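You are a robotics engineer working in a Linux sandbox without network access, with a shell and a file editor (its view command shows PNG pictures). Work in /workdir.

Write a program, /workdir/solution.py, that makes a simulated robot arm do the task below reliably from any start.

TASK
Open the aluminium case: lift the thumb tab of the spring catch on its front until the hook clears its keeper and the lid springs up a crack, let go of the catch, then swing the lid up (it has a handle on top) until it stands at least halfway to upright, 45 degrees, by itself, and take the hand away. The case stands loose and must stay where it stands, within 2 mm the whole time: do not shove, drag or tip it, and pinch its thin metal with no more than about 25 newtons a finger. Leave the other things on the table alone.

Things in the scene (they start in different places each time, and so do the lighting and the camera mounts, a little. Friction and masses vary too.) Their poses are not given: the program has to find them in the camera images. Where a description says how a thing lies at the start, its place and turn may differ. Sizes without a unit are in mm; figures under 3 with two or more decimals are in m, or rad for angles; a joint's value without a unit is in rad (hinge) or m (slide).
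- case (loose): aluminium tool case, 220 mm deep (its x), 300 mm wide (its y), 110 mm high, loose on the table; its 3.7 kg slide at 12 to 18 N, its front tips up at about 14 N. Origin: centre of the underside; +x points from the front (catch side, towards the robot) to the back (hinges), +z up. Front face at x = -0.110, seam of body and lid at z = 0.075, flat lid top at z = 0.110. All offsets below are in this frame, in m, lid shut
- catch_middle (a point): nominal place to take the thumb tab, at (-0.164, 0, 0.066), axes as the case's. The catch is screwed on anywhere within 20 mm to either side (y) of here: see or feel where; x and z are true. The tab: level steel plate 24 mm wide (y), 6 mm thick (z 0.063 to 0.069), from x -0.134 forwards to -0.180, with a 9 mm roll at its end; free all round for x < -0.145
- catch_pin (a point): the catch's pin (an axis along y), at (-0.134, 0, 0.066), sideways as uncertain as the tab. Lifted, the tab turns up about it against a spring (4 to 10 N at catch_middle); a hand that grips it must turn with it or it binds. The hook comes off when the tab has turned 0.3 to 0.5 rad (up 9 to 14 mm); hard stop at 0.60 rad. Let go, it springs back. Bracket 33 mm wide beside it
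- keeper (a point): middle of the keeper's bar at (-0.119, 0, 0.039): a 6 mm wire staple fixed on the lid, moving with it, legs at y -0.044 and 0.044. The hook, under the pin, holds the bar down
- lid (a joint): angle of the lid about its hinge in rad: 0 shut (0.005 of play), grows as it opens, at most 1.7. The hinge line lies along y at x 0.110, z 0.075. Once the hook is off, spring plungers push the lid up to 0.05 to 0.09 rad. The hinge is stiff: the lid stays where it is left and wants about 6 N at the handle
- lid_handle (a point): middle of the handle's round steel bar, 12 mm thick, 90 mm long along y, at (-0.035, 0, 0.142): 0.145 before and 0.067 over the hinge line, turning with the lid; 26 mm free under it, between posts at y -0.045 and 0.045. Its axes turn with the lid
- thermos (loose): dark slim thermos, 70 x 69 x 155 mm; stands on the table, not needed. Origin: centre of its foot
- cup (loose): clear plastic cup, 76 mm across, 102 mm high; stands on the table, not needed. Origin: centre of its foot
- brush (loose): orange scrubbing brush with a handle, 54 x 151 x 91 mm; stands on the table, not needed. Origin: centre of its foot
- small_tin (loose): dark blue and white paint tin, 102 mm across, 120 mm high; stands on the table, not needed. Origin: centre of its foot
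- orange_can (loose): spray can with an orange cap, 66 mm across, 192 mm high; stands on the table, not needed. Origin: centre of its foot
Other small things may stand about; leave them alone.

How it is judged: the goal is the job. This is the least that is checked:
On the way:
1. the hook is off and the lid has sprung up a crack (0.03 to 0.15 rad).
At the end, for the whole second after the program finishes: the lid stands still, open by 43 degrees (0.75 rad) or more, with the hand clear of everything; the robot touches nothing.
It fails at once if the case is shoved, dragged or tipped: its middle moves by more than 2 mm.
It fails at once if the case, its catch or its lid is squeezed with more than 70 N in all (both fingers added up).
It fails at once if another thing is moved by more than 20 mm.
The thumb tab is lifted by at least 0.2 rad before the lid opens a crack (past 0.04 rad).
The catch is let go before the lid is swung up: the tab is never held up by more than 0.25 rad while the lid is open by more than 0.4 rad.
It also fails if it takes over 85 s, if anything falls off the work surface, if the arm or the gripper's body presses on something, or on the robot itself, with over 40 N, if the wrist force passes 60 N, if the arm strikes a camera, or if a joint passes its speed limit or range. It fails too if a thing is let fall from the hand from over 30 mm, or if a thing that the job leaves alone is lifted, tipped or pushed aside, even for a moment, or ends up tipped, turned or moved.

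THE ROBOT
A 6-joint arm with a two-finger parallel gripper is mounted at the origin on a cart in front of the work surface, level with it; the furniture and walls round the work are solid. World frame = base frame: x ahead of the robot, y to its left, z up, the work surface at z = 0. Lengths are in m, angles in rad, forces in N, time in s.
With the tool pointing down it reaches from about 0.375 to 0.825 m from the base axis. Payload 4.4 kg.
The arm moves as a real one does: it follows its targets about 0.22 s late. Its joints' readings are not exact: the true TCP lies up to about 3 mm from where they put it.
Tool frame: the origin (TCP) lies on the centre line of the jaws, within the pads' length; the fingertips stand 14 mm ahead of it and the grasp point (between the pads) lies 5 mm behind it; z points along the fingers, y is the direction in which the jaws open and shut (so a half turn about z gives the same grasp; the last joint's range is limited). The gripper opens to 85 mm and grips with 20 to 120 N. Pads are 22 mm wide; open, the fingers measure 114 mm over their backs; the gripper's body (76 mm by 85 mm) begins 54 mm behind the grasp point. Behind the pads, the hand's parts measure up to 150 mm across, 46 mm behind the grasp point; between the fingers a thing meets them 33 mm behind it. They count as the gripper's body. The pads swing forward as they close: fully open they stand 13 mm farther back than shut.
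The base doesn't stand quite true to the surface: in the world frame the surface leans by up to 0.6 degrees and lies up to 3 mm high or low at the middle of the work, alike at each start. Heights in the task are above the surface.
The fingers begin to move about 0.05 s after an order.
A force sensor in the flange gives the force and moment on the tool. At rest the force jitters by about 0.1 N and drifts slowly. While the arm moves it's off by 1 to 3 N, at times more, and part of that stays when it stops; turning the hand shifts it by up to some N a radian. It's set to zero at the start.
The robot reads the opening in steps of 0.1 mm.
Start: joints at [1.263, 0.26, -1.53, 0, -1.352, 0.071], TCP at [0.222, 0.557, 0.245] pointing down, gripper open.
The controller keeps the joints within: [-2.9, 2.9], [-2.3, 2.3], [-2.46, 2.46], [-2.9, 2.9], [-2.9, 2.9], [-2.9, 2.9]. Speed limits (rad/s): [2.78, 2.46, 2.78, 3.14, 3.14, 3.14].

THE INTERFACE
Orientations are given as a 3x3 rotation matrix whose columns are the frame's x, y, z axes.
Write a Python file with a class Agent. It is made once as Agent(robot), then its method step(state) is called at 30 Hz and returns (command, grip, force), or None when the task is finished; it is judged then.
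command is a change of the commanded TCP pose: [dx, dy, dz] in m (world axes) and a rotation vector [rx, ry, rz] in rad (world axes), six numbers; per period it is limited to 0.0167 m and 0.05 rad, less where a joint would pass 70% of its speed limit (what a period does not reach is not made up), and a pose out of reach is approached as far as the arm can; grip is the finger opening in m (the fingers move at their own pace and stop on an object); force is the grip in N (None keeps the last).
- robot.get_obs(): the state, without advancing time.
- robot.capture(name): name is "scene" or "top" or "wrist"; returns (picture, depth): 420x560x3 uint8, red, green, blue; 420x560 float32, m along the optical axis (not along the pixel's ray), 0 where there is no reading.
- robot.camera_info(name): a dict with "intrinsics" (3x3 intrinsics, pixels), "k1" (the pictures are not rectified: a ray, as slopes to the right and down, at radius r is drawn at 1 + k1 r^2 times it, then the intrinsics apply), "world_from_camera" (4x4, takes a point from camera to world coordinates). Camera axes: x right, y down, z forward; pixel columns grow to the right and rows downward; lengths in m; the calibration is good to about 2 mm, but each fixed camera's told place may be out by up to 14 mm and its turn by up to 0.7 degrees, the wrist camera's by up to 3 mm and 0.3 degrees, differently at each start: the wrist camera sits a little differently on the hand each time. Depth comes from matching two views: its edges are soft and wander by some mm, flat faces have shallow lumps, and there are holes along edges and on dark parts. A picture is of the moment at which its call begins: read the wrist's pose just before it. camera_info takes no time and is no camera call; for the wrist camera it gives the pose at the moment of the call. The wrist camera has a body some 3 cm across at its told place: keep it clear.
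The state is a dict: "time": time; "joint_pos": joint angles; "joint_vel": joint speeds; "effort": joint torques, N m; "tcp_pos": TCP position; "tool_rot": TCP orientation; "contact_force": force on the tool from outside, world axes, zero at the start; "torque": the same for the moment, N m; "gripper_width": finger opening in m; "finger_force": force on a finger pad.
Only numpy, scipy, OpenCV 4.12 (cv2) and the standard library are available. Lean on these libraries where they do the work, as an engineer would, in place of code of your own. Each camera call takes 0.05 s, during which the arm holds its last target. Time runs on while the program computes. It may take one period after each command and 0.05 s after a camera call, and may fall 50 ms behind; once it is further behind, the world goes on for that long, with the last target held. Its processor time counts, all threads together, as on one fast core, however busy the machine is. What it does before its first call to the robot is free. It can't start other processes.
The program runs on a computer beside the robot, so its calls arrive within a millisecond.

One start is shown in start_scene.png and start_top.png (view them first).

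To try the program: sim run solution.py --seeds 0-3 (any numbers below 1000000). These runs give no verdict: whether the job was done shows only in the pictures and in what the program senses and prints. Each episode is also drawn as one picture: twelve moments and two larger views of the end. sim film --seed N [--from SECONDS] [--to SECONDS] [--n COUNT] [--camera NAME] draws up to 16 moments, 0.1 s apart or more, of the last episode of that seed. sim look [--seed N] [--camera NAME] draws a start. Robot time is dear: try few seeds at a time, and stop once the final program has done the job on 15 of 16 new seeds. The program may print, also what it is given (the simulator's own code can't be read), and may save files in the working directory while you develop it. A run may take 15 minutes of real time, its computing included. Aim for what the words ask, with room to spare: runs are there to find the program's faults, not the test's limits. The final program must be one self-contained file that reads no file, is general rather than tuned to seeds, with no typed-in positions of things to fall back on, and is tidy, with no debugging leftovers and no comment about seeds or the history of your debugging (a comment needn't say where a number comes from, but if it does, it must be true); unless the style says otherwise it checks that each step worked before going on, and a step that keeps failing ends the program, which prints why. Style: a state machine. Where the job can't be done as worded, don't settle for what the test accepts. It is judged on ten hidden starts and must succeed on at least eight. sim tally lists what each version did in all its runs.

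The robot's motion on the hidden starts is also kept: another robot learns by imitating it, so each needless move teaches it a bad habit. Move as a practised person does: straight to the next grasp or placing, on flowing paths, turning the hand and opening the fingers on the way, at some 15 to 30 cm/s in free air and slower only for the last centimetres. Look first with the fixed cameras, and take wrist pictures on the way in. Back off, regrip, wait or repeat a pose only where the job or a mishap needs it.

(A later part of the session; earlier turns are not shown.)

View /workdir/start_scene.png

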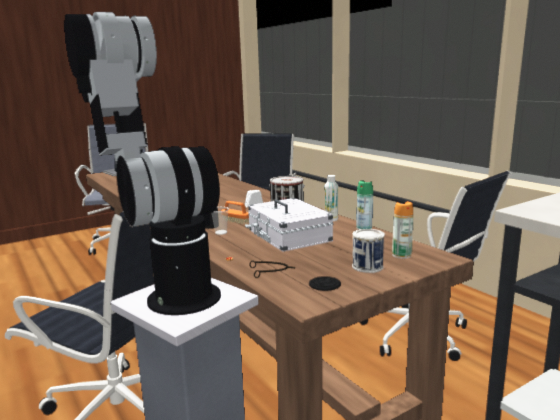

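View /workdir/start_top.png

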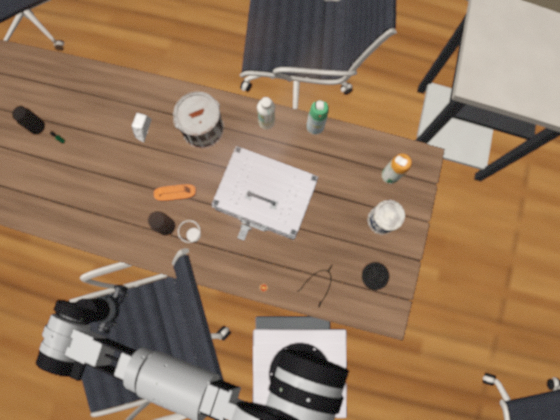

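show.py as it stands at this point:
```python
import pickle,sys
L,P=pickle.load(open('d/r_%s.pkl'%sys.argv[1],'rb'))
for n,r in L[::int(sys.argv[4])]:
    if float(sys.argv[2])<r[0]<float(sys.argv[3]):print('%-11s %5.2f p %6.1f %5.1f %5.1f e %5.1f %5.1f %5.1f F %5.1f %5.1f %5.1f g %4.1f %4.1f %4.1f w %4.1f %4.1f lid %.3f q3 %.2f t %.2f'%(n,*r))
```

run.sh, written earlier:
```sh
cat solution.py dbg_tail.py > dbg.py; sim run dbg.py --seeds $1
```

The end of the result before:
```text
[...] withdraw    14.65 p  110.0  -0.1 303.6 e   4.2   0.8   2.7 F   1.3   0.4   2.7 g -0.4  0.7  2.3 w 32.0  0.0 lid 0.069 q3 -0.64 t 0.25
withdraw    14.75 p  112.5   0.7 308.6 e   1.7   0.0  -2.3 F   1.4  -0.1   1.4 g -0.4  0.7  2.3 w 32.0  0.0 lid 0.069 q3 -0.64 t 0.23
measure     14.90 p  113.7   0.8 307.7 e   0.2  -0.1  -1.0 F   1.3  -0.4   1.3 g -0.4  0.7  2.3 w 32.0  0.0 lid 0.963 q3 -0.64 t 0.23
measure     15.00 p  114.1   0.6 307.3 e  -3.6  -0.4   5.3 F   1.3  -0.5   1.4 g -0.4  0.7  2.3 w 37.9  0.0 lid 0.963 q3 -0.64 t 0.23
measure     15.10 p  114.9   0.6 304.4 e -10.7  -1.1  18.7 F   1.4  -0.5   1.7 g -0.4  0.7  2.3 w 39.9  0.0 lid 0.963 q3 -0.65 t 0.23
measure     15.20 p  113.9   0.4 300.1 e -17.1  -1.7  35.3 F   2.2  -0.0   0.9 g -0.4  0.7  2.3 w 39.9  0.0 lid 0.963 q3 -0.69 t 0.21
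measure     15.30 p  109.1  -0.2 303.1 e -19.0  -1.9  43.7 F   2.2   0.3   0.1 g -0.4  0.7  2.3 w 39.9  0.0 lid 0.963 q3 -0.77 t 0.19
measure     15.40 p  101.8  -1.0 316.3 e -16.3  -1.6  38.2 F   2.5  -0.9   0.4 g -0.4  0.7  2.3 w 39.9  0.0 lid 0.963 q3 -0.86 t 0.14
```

```bash
cd /workdir; sim film --seed 4 --from 4.5 --to 15 --n 12 --camera wrist; sh run.sh 0-3
```

View /workdir/pics/film_11_4.png

```text
picture: /workdir/pics/part_0_4.png
seed 0: ran (15.25 s)
  peaks (forces smoothed over 0.04 s; joint_speed as a share of its limit): {'wrist_N': 15.05, 'joint_speed': 0.27}
  printed:
    Trying again: the tab resists too much.
    Trying again: the tab resists too much.
    Giving up: the tab resists too much.
    298060 case [ 0.6    0.011 -0.   ] 0.01 shift [ 4.536 -0.068  2.612] catch [ 0.    11.16   1.059] tilts -0.16 0.00
      lift_tab Fmax [ 8.4  5.5 13.3] |F| 15.7 give [ 1.1  0.5 -0.1] ff 20.3 lid -0.006 turn 0.08
seed 1: ran (20.47 s, 0.13 s of it while the program computed)
  peaks (forces smoothed over 0.04 s; joint_speed as a share of its limit): {'wrist_N': 20.6, 'joint_speed': 0.52}
  printed:
    The lid stands open by 55 degrees.
      MOVED at tab: x 0.0 y -0.4 mm (0.96)
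    287955 case [ 0.628  0.034 -0.003] 0.21 shift [3.864 2.67  2.723] catch [ 1.727 -8.337  0.76 ] tilts -0.28 -0.63
      lift_tab Fmax [7.8 5.7 7.7] |F| 8.9 give [0.5 0.3 0.2] ff 20.5 lid 0.000 turn 0.55
      swing_lid Fmax [ 8.2  3.6 16.2] |F| 17.2 give [-0.4  0.7  1.7] ff 21.9 lid 0.069 turn 0.89
seed 2: ran (20.3 s, 0.07 s of it while the program computed)
  peaks (forces smoothed over 0.04 s; joint_speed as a share of its limit): {'wrist_N': 17.38, 'joint_speed': 0.58}
  printed:
    The lid stands open by 56 degrees.
      MOVED at tab: x 0.0 y 0.2 mm (1.00)
    281195 case [ 0.622  0.014 -0.002] -0.26 shift [4.28  0.151 2.504] catch [ 2.374  3.874 -0.254] tilts -0.24 -0.61
      lift_tab Fmax [10.2  3.4 12.1] |F| 12.5 give [ 1.1  0.5 -0.1] ff 20.8 lid 0.000 turn 0.52
      swing_lid Fmax [12.4  6.2 14.2] |F| 15.6 give [0.1 0.7 1.3] ff 21.7 lid 0.064 turn 0.89
seed 3: ran (20.45 s, 0.08 s of it while the program computed)
  peaks (forces smoothed over 0.04 s; joint_speed as a share of its limit): {'wrist_N': 17.43, 'joint_speed': 0.52}
  printed:
    The lid stands open by 55 degrees.
      MOVED at tab: x 0.0 y 0.2 mm (1.00)
    295522 case [ 0.592  0.078 -0.003] 0.46 shift [2.93  0.775 1.837] catch [  2.224 -15.285   1.086] tilts -0.30 -0.49
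      lift_tab Fmax [8.1 5.1 8.2] |F| 10.4 give [ 0.7 -0.   0. ] ff 20.6 lid 0.000 turn 0.55
      swing_lid Fmax [ 7.2  4.9 15.2] |F| 17.1 give [-0.6  0.2  2.5] ff 21.6 lid 0.068 turn 0.89
seed 0 drawn, picture: /workdir/pics/film_15_0.png
seed 1 drawn, picture: /workdir/pics/film_15_1.png
seed 2 drawn, picture: /workdir/pics/film_15_2.png
seed 3 drawn, picture: /workdir/pics/film_15_3.png
4 run
```

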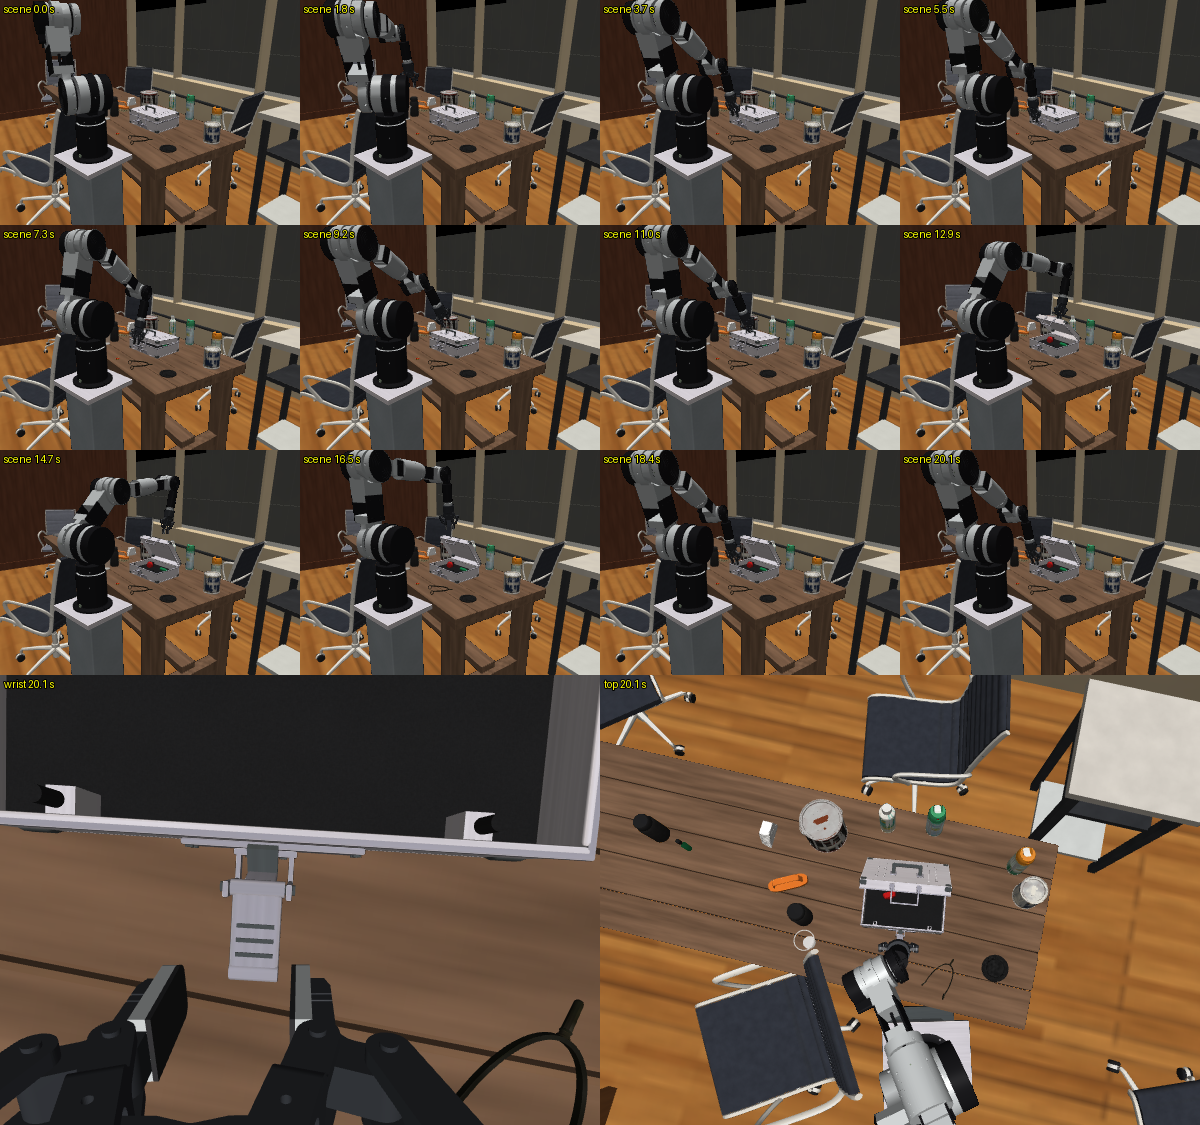

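```bash
cd /workdir; python3 show.py 298060 3.6 6.4 3; echo; python3 show.py 281195 5 7.6 3;echo; python3 show.py 281195 10.8 14.2 3
```

View /workdir/pics/part_0_4.png

```text
lift_tab     3.70 p -167.7   6.0 159.1 e  -5.9   5.7 -37.7 F   4.0  -4.6   1.1 g  0.0  0.0  0.0 w 39.9  0.0 lid 0.000 q3 -2.33 t -0.26
lift_tab     3.80 p -170.4   7.9 143.2 e  -4.2   4.6 -33.2 F   4.4  -4.8   1.6 g  0.0  0.0  0.0 w 39.9  0.0 lid 0.000 q3 -2.35 t -0.26
lift_tab     3.90 p -172.9   9.4 128.7 e  -2.1   3.2 -27.4 F   0.1   0.0  -0.4 g  0.0  0.0  0.0 w 39.9  0.0 lid 0.000 q3 -2.37 t -0.26
lift_tab     4.05 p -175.8  10.9 111.0 e   0.8   1.6 -17.2 F  -0.3   0.7  -0.0 g  0.0  0.0  0.0 w 39.9  0.0 lid 0.000 q3 -2.39 t -0.25
lift_tab     4.15 p -176.0  11.9 103.7 e   0.9   0.6 -16.6 F   0.2  -0.5   0.1 g  0.0  0.0  0.0 w 39.9  0.0 lid 0.000 q3 -2.40 t -0.25
lift_tab     4.25 p -175.2  12.5  97.6 e   0.1  -0.2 -16.3 F   0.4  -0.2   0.4 g  0.0  0.0  0.0 w 39.9  0.0 lid 0.000 q3 -2.40 t -0.25
lift_tab     4.35 p -176.1  12.4  90.0 e   1.0  -0.4 -13.5 F  -0.3   0.1  -0.5 g  0.0  0.0  0.0 w 39.9  0.0 lid 0.000 q3 -2.40 t -0.24
lift_tab     4.45 p -178.3  12.0  81.8 e   3.3  -0.3  -9.2 F  -0.3   0.3  -0.2 g  0.0  0.0  0.0 w 39.9  0.0 lid 0.000 q3 -2.40 t -0.23
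lift_tab     4.55 p -180.3  11.7  74.7 e   5.4  -0.1  -5.0 F   0.0   0.2   0.0 g  0.0  0.0  0.0 w 39.9  0.0 lid 0.000 q3 -2.39 t -0.22
lift_tab     4.65 p -178.9  12.0  71.4 e   4.1  -0.6  -3.7 F  -0.3  -0.3  -0.1 g  0.0  0.0  0.0 w 39.9  0.0 lid 0.000 q3 -2.39 t -0.21
lift_tab     4.75 p -176.4  12.4  70.2 e   1.6  -1.1  -3.4 F   0.0  -0.3   0.5 g  0.0  0.0  0.0 w 39.9  0.0 lid 0.000 q3 -2.38 t -0.21
lift_tab     4.85 p -174.7  12.1  69.1 e  -0.0  -0.9  -2.1 F   0.1  -0.0  -0.3 g  0.0  0.0  0.0 w 39.1  0.0 lid 0.000 q3 -2.37 t -0.21
lift_tab     4.95 p -173.2  11.8  68.1 e  -1.5  -0.6  -0.8 F   0.1   0.3  -0.1 g  0.0  0.0  0.0 w 36.7  0.0 lid 0.000 q3 -2.36 t -0.20
lift_tab     5.05 p -173.0  11.6  67.6 e  -1.7  -0.3   0.1 F  -0.0  -0.1   0.0 g  0.0  0.0  0.0 w 34.1  0.0 lid 0.000 q3 -2.36 t -0.20
lift_tab     5.15 p -173.5  11.4  67.7 e  -1.1  -0.2   0.3 F  -0.3  -0.2   0.1 g  0.0  0.0  0.0 w 31.6  0.0 lid 0.000 q3 -2.35 t -0.19
lift_tab     5.25 p -173.7  11.4  68.1 e  -0.9  -0.1   0.3 F  -0.1  -0.6   0.5 g  0.0  0.0  0.0 w 29.1  0.0 lid 0.000 q3 -2.34 t -0.18
lift_tab     5.35 p -173.9  11.4  68.5 e  -0.7  -0.1   0.5 F   0.4   0.2  -0.1 g  0.0  0.0  0.0 w 26.6  0.0 lid 0.000 q3 -2.33 t -0.17
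lift_tab     5.45 p -174.2  11.4  68.7 e  -0.3  -0.1   1.1 F   0.4   2.2   0.1 g  0.0  0.0 -0.0 w 24.2  2.7 lid 0.000 q3 -2.33 t -0.16
lift_tab     5.55 p -174.3  11.5  69.2 e  -0.0  -0.1   1.5 F   3.5   3.7  -3.4 g  0.1  0.1 -0.0 w 23.3 20.1 lid 0.000 q3 -2.32 t -0.15
lift_tab     5.65 p -174.2  11.5  69.8 e   0.2  -0.0   1.9 F   4.9   3.9  -6.5 g  0.3  0.3 -0.0 w 23.3 20.0 lid 0.000 q3 -2.30 t -0.14
lift_tab     5.75 p -174.1  11.6  70.6 e   0.6   0.1   2.2 F   6.4   2.9  -8.4 g  0.5  0.4 -0.0 w 23.3 20.1 lid 0.000 q3 -2.29 t -0.12
lift_tab     5.85 p -174.0  11.6  71.5 e   1.0   0.1   2.6 F   6.3   2.6 -10.0 g  0.7  0.5 -0.1 w 23.3 20.1 lid 0.000 q3 -2.27 t -0.10
lift_tab     5.95 p -173.8  11.6  72.4 e   1.4   0.2   3.0 F   6.4   1.1 -11.1 g  1.0  0.5 -0.1 w 23.3 20.2 lid 0.000 q3 -2.24 t -0.08
lift_tab     6.05 p -173.6  11.6  73.4 e   1.8   0.2   3.3 F   4.9   1.6 -12.0 g  1.3  0.6 -0.2 w 23.3 20.2 lid 0.000 q3 -2.22 t -0.06
lift_tab     6.15 p -173.3  11.7  74.6 e   1.7   0.2   2.6 F   3.9   1.6 -13.1 g  1.4  0.6 -0.2 w 23.3 20.3 lid 0.000 q3 -2.19 t -0.03
lift_tab     6.30 p -170.8  11.7  76.2 e  -0.8   0.2   2.0 F   0.1  -0.4  -1.0 g  1.4  0.6 -0.2 w 39.7  0.0 lid -0.007 q3 -2.15 t 0.00

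lift_tab     5.05 p -174.2   4.6  67.8 e  -0.8  -0.7   0.3 F  -0.4   0.1  -0.3 g  0.0  0.0  0.0 w 31.6  0.0 lid 0.000 q3 -2.34 t -0.27
lift_tab     5.15 p -174.2   4.4  68.2 e  -0.7  -0.6   0.3 F  -0.0  -0.3  -0.1 g  0.0  0.0  0.0 w 29.1  0.0 lid 0.000 q3 -2.33 t -0.26
lift_tab     5.25 p -174.4   4.3  68.5 e  -0.5  -0.4   0.5 F  -0.3  -0.3   0.2 g  0.0  0.0  0.0 w 26.6  0.0 lid 0.000 q3 -2.32 t -0.25
lift_tab     5.35 p -174.7   4.1  68.7 e  -0.1  -0.2   1.1 F  -0.4   0.3   0.5 g  0.0  0.0  0.0 w 24.1  0.6 lid 0.000 q3 -2.32 t -0.24
lift_tab     5.45 p -174.8   4.1  69.1 e   0.1  -0.2   1.6 F   2.8   1.8  -2.8 g  0.0  0.0 -0.0 w 23.4 19.9 lid 0.000 q3 -2.30 t -0.23
lift_tab     5.55 p -174.7   4.0  69.9 e   0.4  -0.1   1.9 F   4.6   2.4  -5.1 g  0.2  0.1 -0.0 w 23.4 19.9 lid 0.000 q3 -2.29 t -0.21
lift_tab     5.65 p -174.6   4.0  70.7 e   0.7   0.0   2.3 F   4.4   3.0  -6.2 g  0.4  0.2 -0.0 w 23.4 20.0 lid 0.000 q3 -2.27 t -0.20
lift_tab     5.75 p -174.4   4.0  71.5 e   1.0   0.2   2.6 F   4.9   2.7  -7.0 g  0.5  0.3 -0.1 w 23.4 20.0 lid 0.000 q3 -2.24 t -0.17
lift_tab     5.85 p -174.2   4.0  72.5 e   1.3   0.3   3.0 F   3.7   3.4  -7.3 g  0.7  0.4 -0.1 w 23.3 20.0 lid 0.000 q3 -2.22 t -0.15
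lift_tab     5.95 p -174.0   4.0  73.6 e   1.6   0.4   3.3 F   2.6   3.4  -8.3 g  0.9  0.5 -0.1 w 23.3 20.1 lid 0.000 q3 -2.19 t -0.12
lift_tab     6.05 p -173.7   4.0  74.7 e   1.9   0.5   3.6 F   1.3   3.2  -8.6 g  1.0  0.6 -0.2 w 23.3 20.1 lid 0.000 q3 -2.16 t -0.09
lift_tab     6.15 p -173.3   4.0  75.8 e   2.2   0.6   3.8 F   0.6   2.9  -9.1 g  1.1  0.7 -0.2 w 23.3 20.1 lid 0.000 q3 -2.12 t -0.05
lift_tab     6.25 p -173.0   4.0  77.0 e   2.5   0.7   3.9 F   0.5   1.8  -9.9 g  1.2  0.8 -0.2 w 23.3 20.1 lid 0.000 q3 -2.09 t -0.02
lift_tab     6.35 p -172.5   4.0  78.2 e   2.8   0.7   4.0 F  -0.4   0.9 -11.1 g  1.3  0.8 -0.2 w 23.3 20.2 lid 0.000 q3 -2.05 t 0.02
lift_tab     6.45 p -172.0   4.0  79.4 e   3.0   0.7   4.1 F  -1.8   0.6 -11.4 g  1.4  0.8 -0.3 w 23.3 20.2 lid 0.000 q3 -2.02 t 0.05
lift_tab     6.55 p -171.5   4.0  80.6 e   3.1   0.7   4.0 F  -2.6  -0.3 -11.9 g  1.4  0.8 -0.3 w 23.3 20.2 lid 0.000 q3 -1.98 t 0.08
lift_tab     6.65 p -171.0   4.0  81.7 e   3.3   0.7   4.0 F  -3.7  -0.6 -11.8 g  1.5  0.8 -0.3 w 23.3 20.3 lid 0.000 q3 -1.95 t 0.12
lift_tab     6.75 p -170.3   4.0  82.8 e   3.2   0.7   3.8 F  -4.2  -0.5 -10.1 g  1.5  0.8 -0.3 w 23.3 20.5 lid 0.000 q3 -1.92 t 0.15
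lift_tab     6.85 p -169.7   4.0  83.9 e   3.1   0.6   3.5 F  -5.1  -1.1  -6.4 g  1.5  0.8 -0.3 w 23.3 20.8 lid 0.000 q3 -1.89 t 0.18
lift_tab     6.95 p -169.0   4.1  84.8 e   2.8   0.6   3.2 F  -5.9  -1.3  -7.6 g  1.5  0.8 -0.3 w 23.3 20.6 lid 0.000 q3 -1.86 t 0.21
lift_tab     7.05 p -168.5   4.1  85.5 e   2.6   0.5   3.0 F  -7.2  -2.2  -7.1 g  1.4  0.7 -0.3 w 23.3 20.6 lid 0.000 q3 -1.84 t 0.23
lift_tab     7.15 p -168.1   4.1  86.1 e   2.3   0.5   2.7 F  -8.2  -1.8  -6.9 g  1.3  0.7 -0.2 w 23.3 20.6 lid 0.000 q3 -1.82 t 0.25
lift_tab     7.25 p -167.7   4.1  86.6 e   1.9   0.4   2.4 F  -9.3  -1.9  -5.9 g  1.2  0.6 -0.2 w 23.3 20.6 lid 0.000 q3 -1.80 t 0.26
lift_tab     7.35 p -167.4   4.1  87.0 e   1.5   0.3   2.2 F -10.2  -2.0  -6.1 g  1.1  0.5 -0.1 w 23.3 20.6 lid 0.000 q3 -1.79 t 0.27
lift_tab     7.45 p -167.1   4.1  87.2 e   1.2   0.3   2.0 F  -6.3  -0.7  -4.5 g  1.1  0.5 -0.1 w 24.7  0.0 lid 0.000 q3 -1.78 t 0.28

swing_lid   10.85 p  -33.3   1.9 152.5 e   0.2  -1.9   0.9 F  -0.2  -0.6   0.1 g  0.0  0.0  0.0 w 21.3  0.0 lid 0.064 q3 -2.26 t -0.57
swing_lid   10.95 p  -33.0   1.2 153.4 e   0.3  -1.2   0.9 F  -0.2  -0.5  -0.1 g  0.0  0.0  0.0 w 18.8  0.0 lid 0.064 q3 -2.25 t -0.57
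swing_lid   11.05 p  -32.6   0.9 154.5 e   0.5  -0.9   0.9 F   0.0  -0.0   0.2 g  0.0  0.0  0.0 w 16.3  0.0 lid 0.064 q3 -2.25 t -0.56
swing_lid   11.15 p  -32.4   0.5 155.0 e   1.3  -0.5   2.2 F  -1.6   1.2  -0.7 g -0.0  0.0  0.0 w 13.9  2.7 lid 0.064 q3 -2.24 t -0.55
swing_lid   11.25 p  -32.9   0.2 154.7 e   3.2  -0.1   4.9 F  -8.7   5.1  -0.6 g -0.2  0.1  0.1 w 11.5 10.6 lid 0.064 q3 -2.23 t -0.54
swing_lid   11.35 p  -32.5   0.2 155.7 e   4.6   0.1   7.2 F  -4.5   6.1  -3.5 g -0.3  0.4  0.2 w 11.1 19.7 lid 0.064 q3 -2.21 t -0.53
swing_lid   11.45 p  -31.2   0.2 158.0 e   5.7   0.3   8.4 F   1.2   5.5  -7.0 g -0.2  0.5  0.1 w 11.1 19.4 lid 0.064 q3 -2.19 t -0.52
swing_lid   11.55 p  -29.4   0.2 161.2 e   6.9   0.5   9.1 F   5.1   5.1  -9.6 g  0.0  0.7 -0.0 w 11.1 19.4 lid 0.064 q3 -2.16 t -0.50
swing_lid   11.65 p  -27.1   0.2 164.7 e   8.2   0.7   9.7 F   5.8   4.8 -10.7 g  0.4  0.9 -0.3 w 11.1 19.5 lid 0.064 q3 -2.13 t -0.47
swing_lid   11.75 p  -24.5   0.2 168.3 e   9.6   0.9  10.5 F   2.6   4.8  -7.8 g  0.6  1.1 -0.5 w 11.1 19.9 lid 0.064 q3 -2.09 t -0.44
swing_lid   11.85 p  -21.6   0.2 172.2 e  10.9   1.0  11.4 F  -3.6   3.8  -3.4 g  0.7  1.2 -0.5 w 11.1 20.5 lid 0.064 q3 -2.04 t -0.41
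swing_lid   11.95 p  -18.2   0.2 176.3 e  12.0   1.1  12.3 F  -9.4   2.6   1.1 g  0.5  1.3 -0.4 w 11.1 21.1 lid 0.064 q3 -1.99 t -0.38
swing_lid   12.05 p  -14.4   0.2 180.9 e  12.9   1.1  12.9 F -12.4   1.1   3.1 g  0.3  1.4 -0.1 w 11.1 21.2 lid 0.064 q3 -1.94 t -0.34
swing_lid   12.15 p  -10.0   0.3 185.8 e  13.6   1.1  13.0 F -10.6  -0.0   1.6 g  0.0  1.4  0.1 w 11.1 20.9 lid 0.064 q3 -1.88 t -0.30
swing_lid   12.25 p   -5.2   0.3 191.0 e  14.4   1.1  12.6 F  -5.2  -1.6  -1.4 g -0.0  1.4  0.2 w 11.1 20.3 lid 0.064 q3 -1.82 t -0.26
swing_lid   12.35 p    0.0   0.3 196.0 e  15.1   1.0  12.0 F  -0.8  -2.6  -6.3 g  0.0  1.3  0.2 w 11.1 19.8 lid 0.064 q3 -1.75 t -0.22
swing_lid   12.45 p    5.5   0.4 200.7 e  15.9   0.8  11.2 F   1.5  -2.6  -9.7 g  0.2  1.2 -0.1 w 11.1 19.6 lid 0.064 q3 -1.68 t -0.17
swing_lid   12.55 p   11.3   0.4 205.2 e  16.6   0.7  10.3 F   2.1  -3.3 -10.6 g  0.3  1.1 -0.4 w 11.1 19.7 lid 0.064 q3 -1.61 t -0.13
swing_lid   12.65 p   17.3   0.4 209.4 e  17.1   0.5   9.4 F  -0.7  -3.1  -7.2 g  0.5  1.0 -0.6 w 11.1 20.0 lid 0.064 q3 -1.54 t -0.08
swing_lid   12.75 p   23.5   0.5 213.3 e  17.2   0.4   8.5 F  -3.3  -2.2  -3.0 g  0.5  0.9 -0.7 w 11.1 20.4 lid 0.064 q3 -1.46 t -0.03
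swing_lid   12.85 p   29.9   0.5 217.0 e  16.9   0.3   7.7 F  -5.6  -1.5   0.5 g  0.5  0.9 -0.7 w 11.1 20.6 lid 0.064 q3 -1.38 t 0.01
swing_lid   12.95 p   36.4   0.6 220.3 e  16.4   0.2   6.8 F  -6.1  -1.8   1.7 g  0.5  0.8 -0.6 w 11.1 20.7 lid 0.064 q3 -1.30 t 0.05
swing_lid   13.05 p   42.7   0.6 223.3 e  15.7   0.1   6.0 F  -5.6  -1.8   1.7 g  0.4  0.8 -0.5 w 11.1 20.6 lid 0.064 q3 -1.22 t 0.10
swing_lid   13.15 p   48.9   0.7 225.8 e  14.8   0.0   5.2 F  -5.3  -1.6   1.5 g  0.4  0.7 -0.4 w 11.1 20.6 lid 0.064 q3 -1.14 t 0.14
swing_lid   13.25 p   54.8   0.7 228.0 e  13.8  -0.0   4.4 F  -5.2  -1.0   0.9 g  0.4  0.7 -0.3 w 11.1 20.6 lid 0.064 q3 -1.06 t 0.17
swing_lid   13.35 p   60.4   0.8 229.8 e  12.5  -0.1   3.7 F  -4.6  -0.2   0.8 g  0.4  0.7 -0.3 w 11.1 20.6 lid 0.064 q3 -0.98 t 0.21
swing_lid   13.45 p   65.5   0.8 231.3 e  11.0  -0.2   3.2 F  -5.4  -1.0   1.9 g  0.4  0.7 -0.2 w 11.1 20.7 lid 0.064 q3 -0.91 t 0.24
swing_lid   13.55 p   70.2   0.9 232.5 e   9.3  -0.2   2.7 F  -5.4   0.0   3.7 g  0.3  0.6 -0.1 w 11.1 20.8 lid 0.064 q3 -0.84 t 0.27
swing_lid   13.65 p   74.3   0.9 233.3 e   7.4  -0.3   2.4 F  -4.9   0.3   5.7 g  0.3  0.6  0.1 w 11.1 21.0 lid 0.064 q3 -0.77 t 0.30
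swing_lid   13.75 p   77.7   1.0 234.0 e   5.2  -0.3   2.3 F  -5.6   0.6   8.2 g  0.2  0.7  0.4 w 11.1 21.2 lid 0.064 q3 -0.71 t 0.32
swing_lid   13.85 p   80.4   1.0 234.4 e   2.9  -0.3   2.3 F  -5.6   0.4  11.4 g  0.2  0.7  0.8 w 11.1 21.5 lid 0.064 q3 -0.66 t 0.33
swing_lid   13.95 p   82.3   1.0 234.7 e   0.9  -0.3   2.6 F  -6.3   1.2  14.2 g  0.1  0.7  1.3 w 11.1 21.7 lid 0.064 q3 -0.63 t 0.34
withdraw    14.05 p   83.4   1.1 234.8 e  -0.2  -0.3   2.4 F  -4.6   0.6   9.4 g  0.1  0.7  1.3 w 12.5  0.8 lid 0.064 q3 -0.61 t 0.35
withdraw    14.15 p   83.9   1.0 234.8 e  -0.0  -0.3   4.2 F   0.8   0.7  -1.2 g  0.1  0.7  1.3 w 26.8  0.0 lid 0.064 q3 -0.60 t 0.35
```

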